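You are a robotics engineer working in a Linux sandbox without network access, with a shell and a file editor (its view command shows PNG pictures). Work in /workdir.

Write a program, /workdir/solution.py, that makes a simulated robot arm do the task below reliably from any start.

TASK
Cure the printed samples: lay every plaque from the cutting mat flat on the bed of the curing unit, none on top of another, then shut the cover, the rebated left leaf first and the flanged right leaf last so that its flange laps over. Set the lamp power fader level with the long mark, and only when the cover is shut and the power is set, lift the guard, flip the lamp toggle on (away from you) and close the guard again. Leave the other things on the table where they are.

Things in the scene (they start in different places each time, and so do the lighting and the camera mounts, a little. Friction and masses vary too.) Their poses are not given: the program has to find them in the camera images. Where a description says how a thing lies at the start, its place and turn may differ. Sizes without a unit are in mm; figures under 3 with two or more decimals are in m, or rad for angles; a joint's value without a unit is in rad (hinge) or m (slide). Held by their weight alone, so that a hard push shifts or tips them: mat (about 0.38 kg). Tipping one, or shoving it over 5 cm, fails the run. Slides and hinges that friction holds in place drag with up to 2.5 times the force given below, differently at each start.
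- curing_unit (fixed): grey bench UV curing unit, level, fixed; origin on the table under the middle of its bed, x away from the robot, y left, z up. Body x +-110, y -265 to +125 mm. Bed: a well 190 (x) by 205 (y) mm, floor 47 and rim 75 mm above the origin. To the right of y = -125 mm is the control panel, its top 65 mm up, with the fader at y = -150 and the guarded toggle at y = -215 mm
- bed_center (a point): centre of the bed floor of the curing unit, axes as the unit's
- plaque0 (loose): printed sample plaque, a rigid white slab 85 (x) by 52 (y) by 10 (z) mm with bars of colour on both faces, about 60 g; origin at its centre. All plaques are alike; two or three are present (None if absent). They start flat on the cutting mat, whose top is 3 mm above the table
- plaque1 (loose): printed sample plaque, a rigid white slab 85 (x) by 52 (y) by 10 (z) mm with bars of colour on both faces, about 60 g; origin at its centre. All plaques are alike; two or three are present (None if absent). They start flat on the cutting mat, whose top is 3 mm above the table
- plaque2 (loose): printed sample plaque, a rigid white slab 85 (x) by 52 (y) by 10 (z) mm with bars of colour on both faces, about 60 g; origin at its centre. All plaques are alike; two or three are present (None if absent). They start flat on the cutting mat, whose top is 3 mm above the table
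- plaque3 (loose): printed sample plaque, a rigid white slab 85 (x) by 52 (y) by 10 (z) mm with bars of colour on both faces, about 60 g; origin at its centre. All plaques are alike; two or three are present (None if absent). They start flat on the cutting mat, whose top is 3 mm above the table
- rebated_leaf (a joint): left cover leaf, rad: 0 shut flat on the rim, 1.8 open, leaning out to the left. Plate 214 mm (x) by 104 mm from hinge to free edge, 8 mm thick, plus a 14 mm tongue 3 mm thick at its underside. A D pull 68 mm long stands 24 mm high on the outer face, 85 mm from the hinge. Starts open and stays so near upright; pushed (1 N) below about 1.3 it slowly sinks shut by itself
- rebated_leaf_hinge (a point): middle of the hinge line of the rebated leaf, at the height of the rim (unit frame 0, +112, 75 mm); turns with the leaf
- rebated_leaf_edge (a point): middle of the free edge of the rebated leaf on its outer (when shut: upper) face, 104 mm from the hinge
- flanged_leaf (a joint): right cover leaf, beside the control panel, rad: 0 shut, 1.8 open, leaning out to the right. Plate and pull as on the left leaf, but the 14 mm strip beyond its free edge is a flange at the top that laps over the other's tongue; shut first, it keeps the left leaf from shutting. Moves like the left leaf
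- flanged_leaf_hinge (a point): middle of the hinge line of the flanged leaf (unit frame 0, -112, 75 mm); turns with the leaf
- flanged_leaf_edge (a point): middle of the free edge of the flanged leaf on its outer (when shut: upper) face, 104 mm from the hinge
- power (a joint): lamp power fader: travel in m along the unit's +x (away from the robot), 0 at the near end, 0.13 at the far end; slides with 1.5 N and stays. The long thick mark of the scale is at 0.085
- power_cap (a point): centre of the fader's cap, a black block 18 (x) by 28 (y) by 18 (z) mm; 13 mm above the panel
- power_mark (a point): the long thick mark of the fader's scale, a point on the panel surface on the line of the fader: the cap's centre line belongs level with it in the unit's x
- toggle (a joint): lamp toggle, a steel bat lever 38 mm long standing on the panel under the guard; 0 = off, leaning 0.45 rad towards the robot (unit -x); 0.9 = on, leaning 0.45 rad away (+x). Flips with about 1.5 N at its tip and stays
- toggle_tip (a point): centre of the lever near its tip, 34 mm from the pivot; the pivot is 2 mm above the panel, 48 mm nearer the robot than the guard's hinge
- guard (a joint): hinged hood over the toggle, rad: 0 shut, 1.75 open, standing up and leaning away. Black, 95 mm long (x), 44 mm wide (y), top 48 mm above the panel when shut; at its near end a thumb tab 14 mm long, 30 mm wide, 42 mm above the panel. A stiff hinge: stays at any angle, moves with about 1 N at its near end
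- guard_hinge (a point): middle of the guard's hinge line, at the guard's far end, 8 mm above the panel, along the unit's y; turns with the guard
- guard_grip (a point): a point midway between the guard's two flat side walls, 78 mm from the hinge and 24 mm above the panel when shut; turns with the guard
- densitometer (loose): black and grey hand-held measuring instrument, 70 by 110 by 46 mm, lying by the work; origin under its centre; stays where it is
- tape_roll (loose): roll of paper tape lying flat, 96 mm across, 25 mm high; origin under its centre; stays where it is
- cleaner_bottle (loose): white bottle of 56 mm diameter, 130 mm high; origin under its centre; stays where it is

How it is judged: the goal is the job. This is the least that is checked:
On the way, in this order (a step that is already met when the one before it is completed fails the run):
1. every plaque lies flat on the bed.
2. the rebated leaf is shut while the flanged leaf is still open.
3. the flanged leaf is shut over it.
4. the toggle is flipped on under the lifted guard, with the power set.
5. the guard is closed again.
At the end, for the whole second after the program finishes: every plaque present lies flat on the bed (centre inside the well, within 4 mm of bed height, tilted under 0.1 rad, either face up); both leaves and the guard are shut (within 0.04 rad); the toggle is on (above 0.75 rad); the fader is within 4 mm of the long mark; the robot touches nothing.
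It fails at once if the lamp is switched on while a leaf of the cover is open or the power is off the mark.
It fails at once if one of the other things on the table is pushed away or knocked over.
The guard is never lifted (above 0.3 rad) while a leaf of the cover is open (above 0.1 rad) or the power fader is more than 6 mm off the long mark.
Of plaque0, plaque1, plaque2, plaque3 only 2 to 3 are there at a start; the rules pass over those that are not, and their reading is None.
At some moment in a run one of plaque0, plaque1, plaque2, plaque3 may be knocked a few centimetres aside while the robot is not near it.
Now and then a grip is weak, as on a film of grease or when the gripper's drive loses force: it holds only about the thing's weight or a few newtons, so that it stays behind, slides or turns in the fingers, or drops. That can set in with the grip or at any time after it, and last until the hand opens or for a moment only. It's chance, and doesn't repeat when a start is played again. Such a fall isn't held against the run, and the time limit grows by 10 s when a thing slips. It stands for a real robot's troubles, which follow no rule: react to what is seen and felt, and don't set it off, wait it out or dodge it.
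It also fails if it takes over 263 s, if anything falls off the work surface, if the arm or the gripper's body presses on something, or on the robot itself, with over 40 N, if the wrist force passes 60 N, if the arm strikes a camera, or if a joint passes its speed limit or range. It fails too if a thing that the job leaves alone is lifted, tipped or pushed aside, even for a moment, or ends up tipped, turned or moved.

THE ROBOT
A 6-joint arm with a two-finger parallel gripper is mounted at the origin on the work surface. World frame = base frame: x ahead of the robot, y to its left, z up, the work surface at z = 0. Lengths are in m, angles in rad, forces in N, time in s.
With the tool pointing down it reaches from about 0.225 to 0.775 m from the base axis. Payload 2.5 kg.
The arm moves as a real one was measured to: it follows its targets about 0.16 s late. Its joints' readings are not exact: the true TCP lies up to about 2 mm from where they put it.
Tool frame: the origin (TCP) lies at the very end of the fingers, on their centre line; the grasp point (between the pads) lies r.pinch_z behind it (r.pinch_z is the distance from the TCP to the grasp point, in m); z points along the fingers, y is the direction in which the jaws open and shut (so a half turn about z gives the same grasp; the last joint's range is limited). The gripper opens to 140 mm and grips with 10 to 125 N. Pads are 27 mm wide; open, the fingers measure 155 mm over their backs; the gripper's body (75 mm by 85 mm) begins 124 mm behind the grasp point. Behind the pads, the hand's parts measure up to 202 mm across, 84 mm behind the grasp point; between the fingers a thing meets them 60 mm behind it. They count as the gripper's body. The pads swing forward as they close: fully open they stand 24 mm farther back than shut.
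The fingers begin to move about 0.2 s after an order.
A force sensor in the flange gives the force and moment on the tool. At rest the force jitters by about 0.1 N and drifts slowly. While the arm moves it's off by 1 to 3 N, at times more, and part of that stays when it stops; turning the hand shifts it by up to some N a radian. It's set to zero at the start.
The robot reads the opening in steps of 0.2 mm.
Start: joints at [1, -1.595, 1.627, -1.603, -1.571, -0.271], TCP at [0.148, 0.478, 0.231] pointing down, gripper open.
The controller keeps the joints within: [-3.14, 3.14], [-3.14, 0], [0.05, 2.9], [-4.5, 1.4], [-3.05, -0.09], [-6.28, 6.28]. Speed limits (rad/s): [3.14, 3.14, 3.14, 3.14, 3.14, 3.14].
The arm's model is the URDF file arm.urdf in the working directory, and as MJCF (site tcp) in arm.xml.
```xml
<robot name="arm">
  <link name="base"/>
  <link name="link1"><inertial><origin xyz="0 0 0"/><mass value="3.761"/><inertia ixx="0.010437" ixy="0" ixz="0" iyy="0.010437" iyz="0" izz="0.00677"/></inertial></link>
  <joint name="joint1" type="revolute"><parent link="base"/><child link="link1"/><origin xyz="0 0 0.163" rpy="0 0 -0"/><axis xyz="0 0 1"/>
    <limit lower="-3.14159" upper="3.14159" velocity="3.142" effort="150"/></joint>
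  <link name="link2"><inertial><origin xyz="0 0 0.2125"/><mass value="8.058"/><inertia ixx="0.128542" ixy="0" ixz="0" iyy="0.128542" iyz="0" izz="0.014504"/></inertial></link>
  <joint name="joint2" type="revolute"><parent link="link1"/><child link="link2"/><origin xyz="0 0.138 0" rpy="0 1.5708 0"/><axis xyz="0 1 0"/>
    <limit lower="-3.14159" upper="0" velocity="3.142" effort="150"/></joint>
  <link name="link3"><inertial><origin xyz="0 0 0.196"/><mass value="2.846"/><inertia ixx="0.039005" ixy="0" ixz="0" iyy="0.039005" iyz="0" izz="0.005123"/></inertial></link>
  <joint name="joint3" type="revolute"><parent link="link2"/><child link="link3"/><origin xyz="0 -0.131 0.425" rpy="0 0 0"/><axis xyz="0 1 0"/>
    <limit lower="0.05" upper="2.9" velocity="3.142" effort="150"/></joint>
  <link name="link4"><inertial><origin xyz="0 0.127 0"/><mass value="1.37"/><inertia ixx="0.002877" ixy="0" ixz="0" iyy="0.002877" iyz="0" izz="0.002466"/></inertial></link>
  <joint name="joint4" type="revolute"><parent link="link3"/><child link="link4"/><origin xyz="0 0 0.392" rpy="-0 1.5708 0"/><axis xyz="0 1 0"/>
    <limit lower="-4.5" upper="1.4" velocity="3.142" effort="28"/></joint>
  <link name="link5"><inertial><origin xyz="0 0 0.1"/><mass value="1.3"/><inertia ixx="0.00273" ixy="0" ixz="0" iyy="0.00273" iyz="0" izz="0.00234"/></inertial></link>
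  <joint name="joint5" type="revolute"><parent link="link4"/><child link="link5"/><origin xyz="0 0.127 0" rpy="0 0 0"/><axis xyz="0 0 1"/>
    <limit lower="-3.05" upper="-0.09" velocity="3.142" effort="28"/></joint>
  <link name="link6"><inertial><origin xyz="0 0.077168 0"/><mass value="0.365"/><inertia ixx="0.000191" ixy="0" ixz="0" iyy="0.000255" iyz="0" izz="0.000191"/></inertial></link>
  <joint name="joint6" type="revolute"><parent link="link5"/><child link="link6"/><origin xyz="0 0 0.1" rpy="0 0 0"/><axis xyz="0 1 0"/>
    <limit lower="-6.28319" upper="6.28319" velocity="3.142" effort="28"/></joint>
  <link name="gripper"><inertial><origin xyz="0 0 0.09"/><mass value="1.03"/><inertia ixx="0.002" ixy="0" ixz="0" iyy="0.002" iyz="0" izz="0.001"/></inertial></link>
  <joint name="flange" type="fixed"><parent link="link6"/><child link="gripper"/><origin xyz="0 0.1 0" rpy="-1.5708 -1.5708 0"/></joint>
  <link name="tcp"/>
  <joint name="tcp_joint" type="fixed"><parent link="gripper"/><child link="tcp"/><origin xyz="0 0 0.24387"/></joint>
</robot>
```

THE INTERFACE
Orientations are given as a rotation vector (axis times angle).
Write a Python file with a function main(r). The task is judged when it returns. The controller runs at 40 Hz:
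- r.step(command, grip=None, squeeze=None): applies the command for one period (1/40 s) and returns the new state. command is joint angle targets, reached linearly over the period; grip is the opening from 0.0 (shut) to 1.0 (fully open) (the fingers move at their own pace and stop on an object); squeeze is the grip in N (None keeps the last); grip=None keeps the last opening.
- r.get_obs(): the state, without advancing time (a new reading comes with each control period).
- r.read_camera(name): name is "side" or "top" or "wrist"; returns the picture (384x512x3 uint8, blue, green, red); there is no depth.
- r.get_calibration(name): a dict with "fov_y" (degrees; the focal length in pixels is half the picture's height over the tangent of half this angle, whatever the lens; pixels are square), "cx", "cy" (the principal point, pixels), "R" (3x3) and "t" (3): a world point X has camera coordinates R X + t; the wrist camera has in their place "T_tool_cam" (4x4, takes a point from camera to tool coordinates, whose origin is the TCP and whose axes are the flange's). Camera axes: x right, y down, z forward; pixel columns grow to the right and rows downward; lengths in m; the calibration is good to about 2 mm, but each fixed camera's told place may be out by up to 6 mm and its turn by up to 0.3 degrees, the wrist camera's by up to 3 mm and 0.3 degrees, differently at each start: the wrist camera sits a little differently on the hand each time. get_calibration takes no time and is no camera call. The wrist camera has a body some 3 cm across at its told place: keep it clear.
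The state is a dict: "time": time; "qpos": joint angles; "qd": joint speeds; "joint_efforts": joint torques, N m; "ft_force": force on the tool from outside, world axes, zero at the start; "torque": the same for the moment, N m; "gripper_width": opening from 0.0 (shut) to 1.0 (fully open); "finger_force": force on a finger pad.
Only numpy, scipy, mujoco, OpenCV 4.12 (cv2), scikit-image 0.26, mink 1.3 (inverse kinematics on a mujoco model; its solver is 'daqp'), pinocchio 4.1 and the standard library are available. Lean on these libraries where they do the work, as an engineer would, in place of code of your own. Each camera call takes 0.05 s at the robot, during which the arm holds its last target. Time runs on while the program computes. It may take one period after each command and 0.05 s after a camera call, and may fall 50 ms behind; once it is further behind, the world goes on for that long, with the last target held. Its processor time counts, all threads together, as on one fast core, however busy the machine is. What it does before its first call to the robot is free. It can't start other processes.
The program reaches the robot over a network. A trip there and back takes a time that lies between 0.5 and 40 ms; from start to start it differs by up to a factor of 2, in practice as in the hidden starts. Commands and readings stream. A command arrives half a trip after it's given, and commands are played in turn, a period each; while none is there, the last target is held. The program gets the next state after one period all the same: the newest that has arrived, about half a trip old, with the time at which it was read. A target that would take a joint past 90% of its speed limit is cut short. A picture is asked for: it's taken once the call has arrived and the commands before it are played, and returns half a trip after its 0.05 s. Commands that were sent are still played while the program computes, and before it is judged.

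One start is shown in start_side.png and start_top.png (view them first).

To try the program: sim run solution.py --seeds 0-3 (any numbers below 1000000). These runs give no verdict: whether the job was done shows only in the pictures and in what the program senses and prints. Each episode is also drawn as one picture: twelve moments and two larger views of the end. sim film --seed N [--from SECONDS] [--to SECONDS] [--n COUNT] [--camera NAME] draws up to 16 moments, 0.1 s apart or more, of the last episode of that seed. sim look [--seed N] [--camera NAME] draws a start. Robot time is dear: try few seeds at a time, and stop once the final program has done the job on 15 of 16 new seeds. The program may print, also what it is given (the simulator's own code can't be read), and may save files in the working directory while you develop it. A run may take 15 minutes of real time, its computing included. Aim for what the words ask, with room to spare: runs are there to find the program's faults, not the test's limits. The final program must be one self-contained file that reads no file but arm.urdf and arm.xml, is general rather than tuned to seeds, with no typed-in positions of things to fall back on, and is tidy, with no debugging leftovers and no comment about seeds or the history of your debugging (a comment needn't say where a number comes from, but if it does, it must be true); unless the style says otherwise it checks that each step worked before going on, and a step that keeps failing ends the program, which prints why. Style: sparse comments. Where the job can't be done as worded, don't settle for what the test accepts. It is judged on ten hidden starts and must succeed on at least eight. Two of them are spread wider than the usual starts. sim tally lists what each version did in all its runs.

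View /workdir/start_side.png

View /workdir/start_top.png

```bash
cd /workdir; ls -la; cat arm.xml; sim --help; nproc
```

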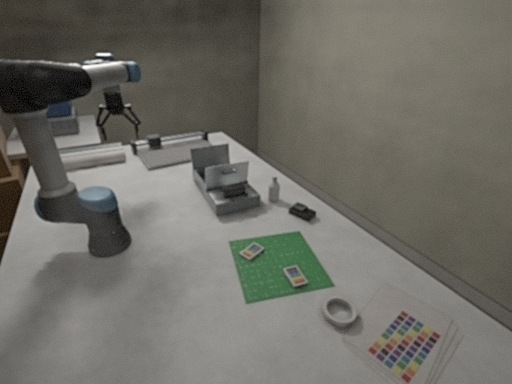

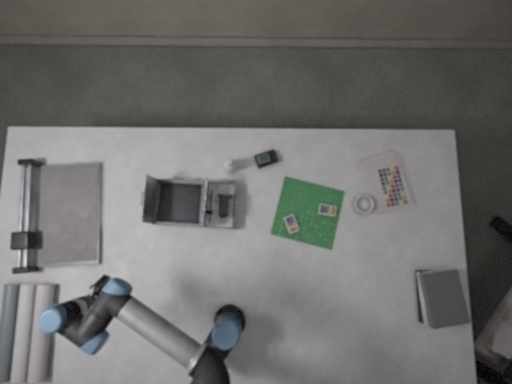

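```text
total 504
drwxr-xr-x  3 agent agent   4096 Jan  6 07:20 .
drwxr-xr-x 23 root  root    4096 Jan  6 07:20 ..
-rw-r--r--  1 agent agent   2854 Jan  1  1970 arm.urdf
-rw-r--r--  1 agent agent   1910 Jan  1  1970 arm.xml
drwxr-xr-x  2 agent agent   4096 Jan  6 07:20 pics
-rw-r--r--  1 agent agent 262569 Jan  1  1970 start_side.png
-rw-r--r--  1 agent agent 225943 Jan  1  1970 start_top.png
<mujoco model="arm">
  <compiler angle="radian" eulerseq="XYZ"/>
  <worldbody>
    <body name="link1" pos="0 0 0.163" euler="0 0 -0">
      <joint name="joint1" axis="0 0 1" range="-3.14159 3.14159" armature="2.92"/>
      <inertial pos="0 0 0" mass="3.761" fullinertia="0.010437 0.010437 0.00677 0 0 0"/>
      <body name="link2" pos="0 0.138 0" euler="0 1.5708 0">
        <joint name="joint2" axis="0 1 0" range="-3.14159 0" armature="2.93"/>
        <inertial pos="0 0 0.2125" mass="8.058" fullinertia="0.128542 0.128542 0.014504 0 0 0"/>
        <body name="link3" pos="0 -0.131 0.425" euler="0 0 0">
          <joint name="joint3" axis="0 1 0" range="0.05 2.9" armature="2.59"/>
          <inertial pos="0 0 0.196" mass="2.846" fullinertia="0.039005 0.039005 0.005123 0 0 0"/>
          <body name="link4" pos="0 0 0.392" euler="-0 1.5708 0">
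            <joint name="joint4" axis="0 1 0" range="-4.5 1.4" armature="0.304"/>
            <inertial pos="0 0.127 0" mass="1.37" fullinertia="0.002877 0.002877 0.002466 0 0 0"/>
            <body name="link5" pos="0 0.127 0" euler="0 0 0">
              <joint name="joint5" axis="0 0 1" range="-3.05 -0.09" armature="0.299"/>
              <inertial pos="0 0 0.1" mass="1.3" fullinertia="0.00273 0.00273 0.00234 0 0 0"/>
              <body name="link6" pos="0 0 0.1" euler="0 0 0">
                <joint name="joint6" axis="0 1 0" range="-6.28319 6.28319" armature="0.292"/>
                <inertial pos="0 0.077168 0" mass="0.365" fullinertia="0.000191 0.000255 0.000191 0 0 0"/>
                <body name="gripper" pos="0 0.1 0" euler="-1.5708 -1.5708 0">
                  <inertial pos="0 0 0.090" mass="1.03" diaginertia="0.002 0.002 0.001"/>
                  <site name="tcp" pos="0 0 0.24387"/>
                </body>
              </body>
            </body>
          </body>
        </body>
      </body>
    </body>
  </worldbody>
</mujoco>usage: sim [-h] {run,look,film,tally} ...

positional arguments:
  {run,look,film,tally}

options:
  -h, --help            show this help message and exit
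4
```

```bash
cd /workdir; for c in run look film tally; do sim $c --help; done; ls pics; python3 -c "import cv2,matplotlib; print(cv2.__version__)"; for s in 0 1 2 3 4 5; do sim look --seed $s --camera top; done
```

```text
usage: sim run [-h] [--seeds SEEDS] [--film] program

positional arguments:
  program

options:
  -h, --help     show this help message and exit
  --seeds SEEDS
  --film
usage: sim look [-h] [--seed SEED] [--camera CAMERA]

options:
  -h, --help       show this help message and exit
  --seed SEED
  --camera CAMERA
usage: sim film [-h] [--seed SEED] [--from START] [--to STOP] [--n N]
                [--camera CAMERA]

options:
  -h, --help       show this help message and exit
  --seed SEED
  --from START
  --to STOP
  --n N
  --camera CAMERA
usage: sim tally [-h] [program]

positional arguments:
  program

options:
  -h, --help  show this help message and exit
picture: /workdir/pics/look_1.png
picture: /workdir/pics/look_2.png
picture: /workdir/pics/look_3.png
picture: /workdir/pics/look_4.png
picture: /workdir/pics/look_5.png
picture: /workdir/pics/look_6.png
Traceback (most recent call last):
  File "<string>", line 1, in <module>
    import cv2,matplotlib; print(cv2.__version__)
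    ^^^^^^^^^^^^^^^^^^^^^
ModuleNotFoundError: No module named 'matplotlib'
```

```bash
cd /workdir; for s in 6 7 8 9 10 11; do sim look --seed $s --camera top; done; sim look --seed 0 --camera wrist; python3 -c "
import cv2,numpy as np
ims=[cv2.imread(f'pics/look_{i}.png') for i in range(1,13)]
print(ims[0].shape)
cv2.imwrite('m.png',np.vstack([np.hstack(ims[i:i+3]) for i in range(0,12,3)]))"
```

View /workdir/m.png

View /workdir/pics/look_13.png

```text
picture: /workdir/pics/look_7.png
picture: /workdir/pics/look_8.png
picture: /workdir/pics/look_9.png
picture: /workdir/pics/look_10.png
picture: /workdir/pics/look_11.png
picture: /workdir/pics/look_12.png
picture: /workdir/pics/look_13.png
(384, 512, 3)
```

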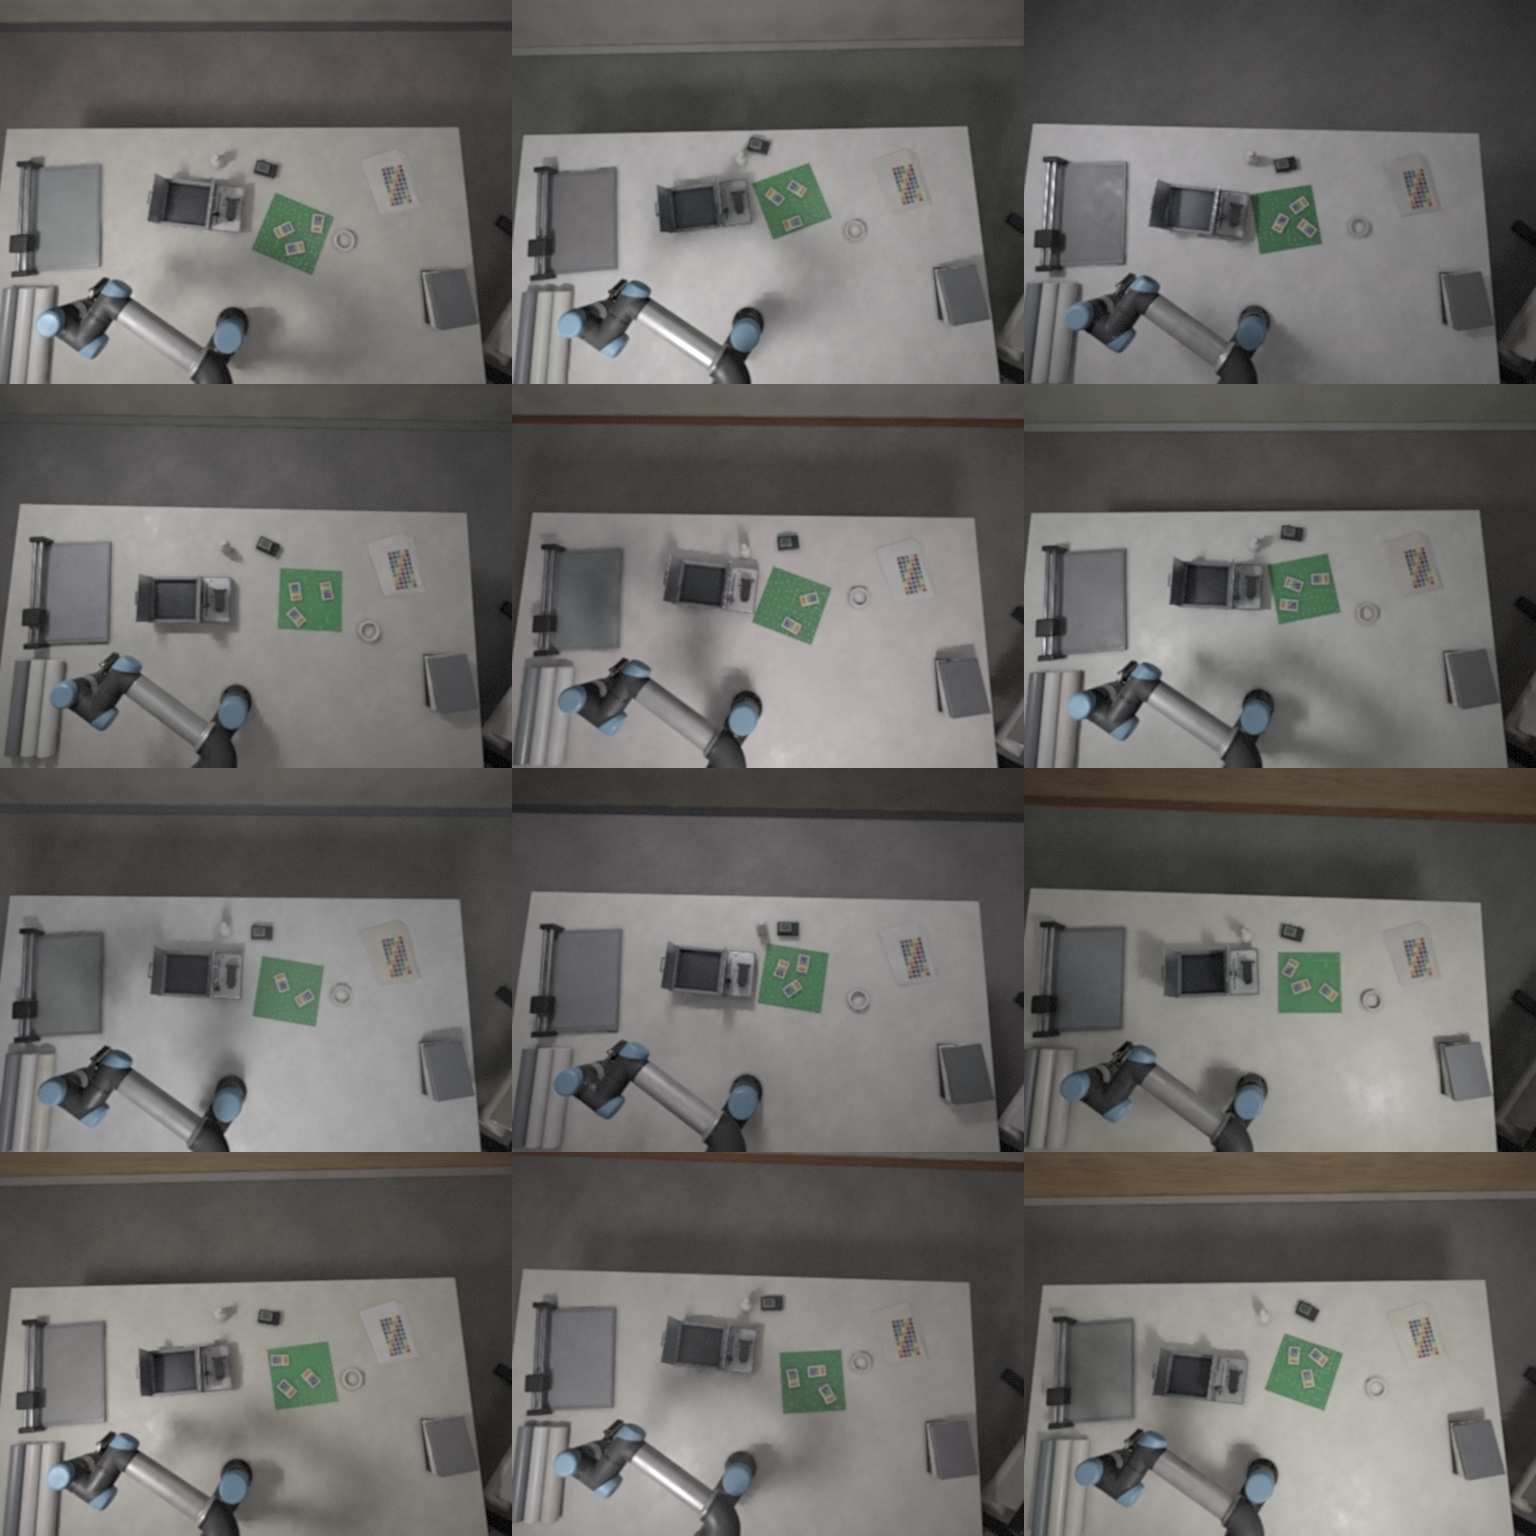

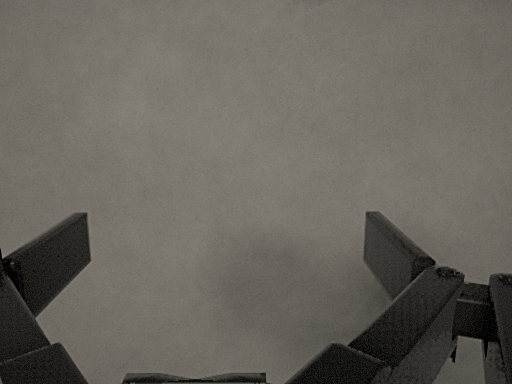

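```bash
cd /workdir; mkdir -p dev d; cat > dev/e0.py <<'E'
import numpy as np
def main(r):
    np.set_printoptions(precision=4,suppress=True)
    for n in ('top','side','wrist'): print(n,r.get_calibration(n))
    print(r.pinch_z, r.get_obs(), [a for a in dir(r) if not a.startswith('_')])
E
sim run dev/e0.py --seeds 0
```

```text
seed 0: ran (1.3 s)
  peaks (forces smoothed over 0.04 s; joint_speed as a share of its limit): {'wrist_N': 0.02, 'joint_speed': 0.0}
  printed:
    top {'fov_y': 61.60584968051476, 'cx': 252.22658553563735, 'cy': 194.603026103861, 'R': array([[-0.0073, -1.    ,  0.001 ],
           [-0.9884,  0.0071, -0.1519],
           [ 0.1519, -0.0021, -0.9884]]), 't': array([-0.0909,  0.6018,  1.4949])}
    side {'fov_y': 67.11030122907333, 'cx': 254.72224963985985, 'cy': 192.3695653907023, 'R': array([[ 0.8745, -0.485 ,  0.008 ],
           [-0.2233, -0.417 , -0.881 ],
           [ 0.4307,  0.7687, -0.473 ]]), 't': array([-0.5641,  0.2013,  1.1006])}
    wrist {'fov_y': 50.35691470041015, 'cx': 251.70168166613536, 'cy': 182.2794575798716, 'T_tool_cam': array([[ 0.0017, -0.9788, -0.2046,  0.0682],
           [ 1.    ,  0.002 , -0.0011,  0.0135],
           [ 0.0015, -0.2046,  0.9788, -0.2234],
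           [ 0.    ,  0.    ,  0.    ,  1.    ]])}
    0.0188 {'time': 0.0, 'qpos': array([ 0.9997, -1.5945,  1.6272, -1.6035, -1.5708, -0.2713]), 'qd': array([ 0.001 , -0.001 , -0.0025, -0.0012, -0.0023,  0.0001]), 'joint_efforts': array([  0.0378, -22.4155, -23.7025,  -2.6926,  -0.0061,   0.0199]), 'ft_force': array([0., 0., 0.]), 'torque': array([-0.0001, -0.0011,  0.0006]), 'finger_force': 0.0, 'gripper_width': 1.0003499999999999} ['MotionError', 'get_calibration', 'get_obs', 'pinch_z', 'read_camera', 'step']
1 run
```

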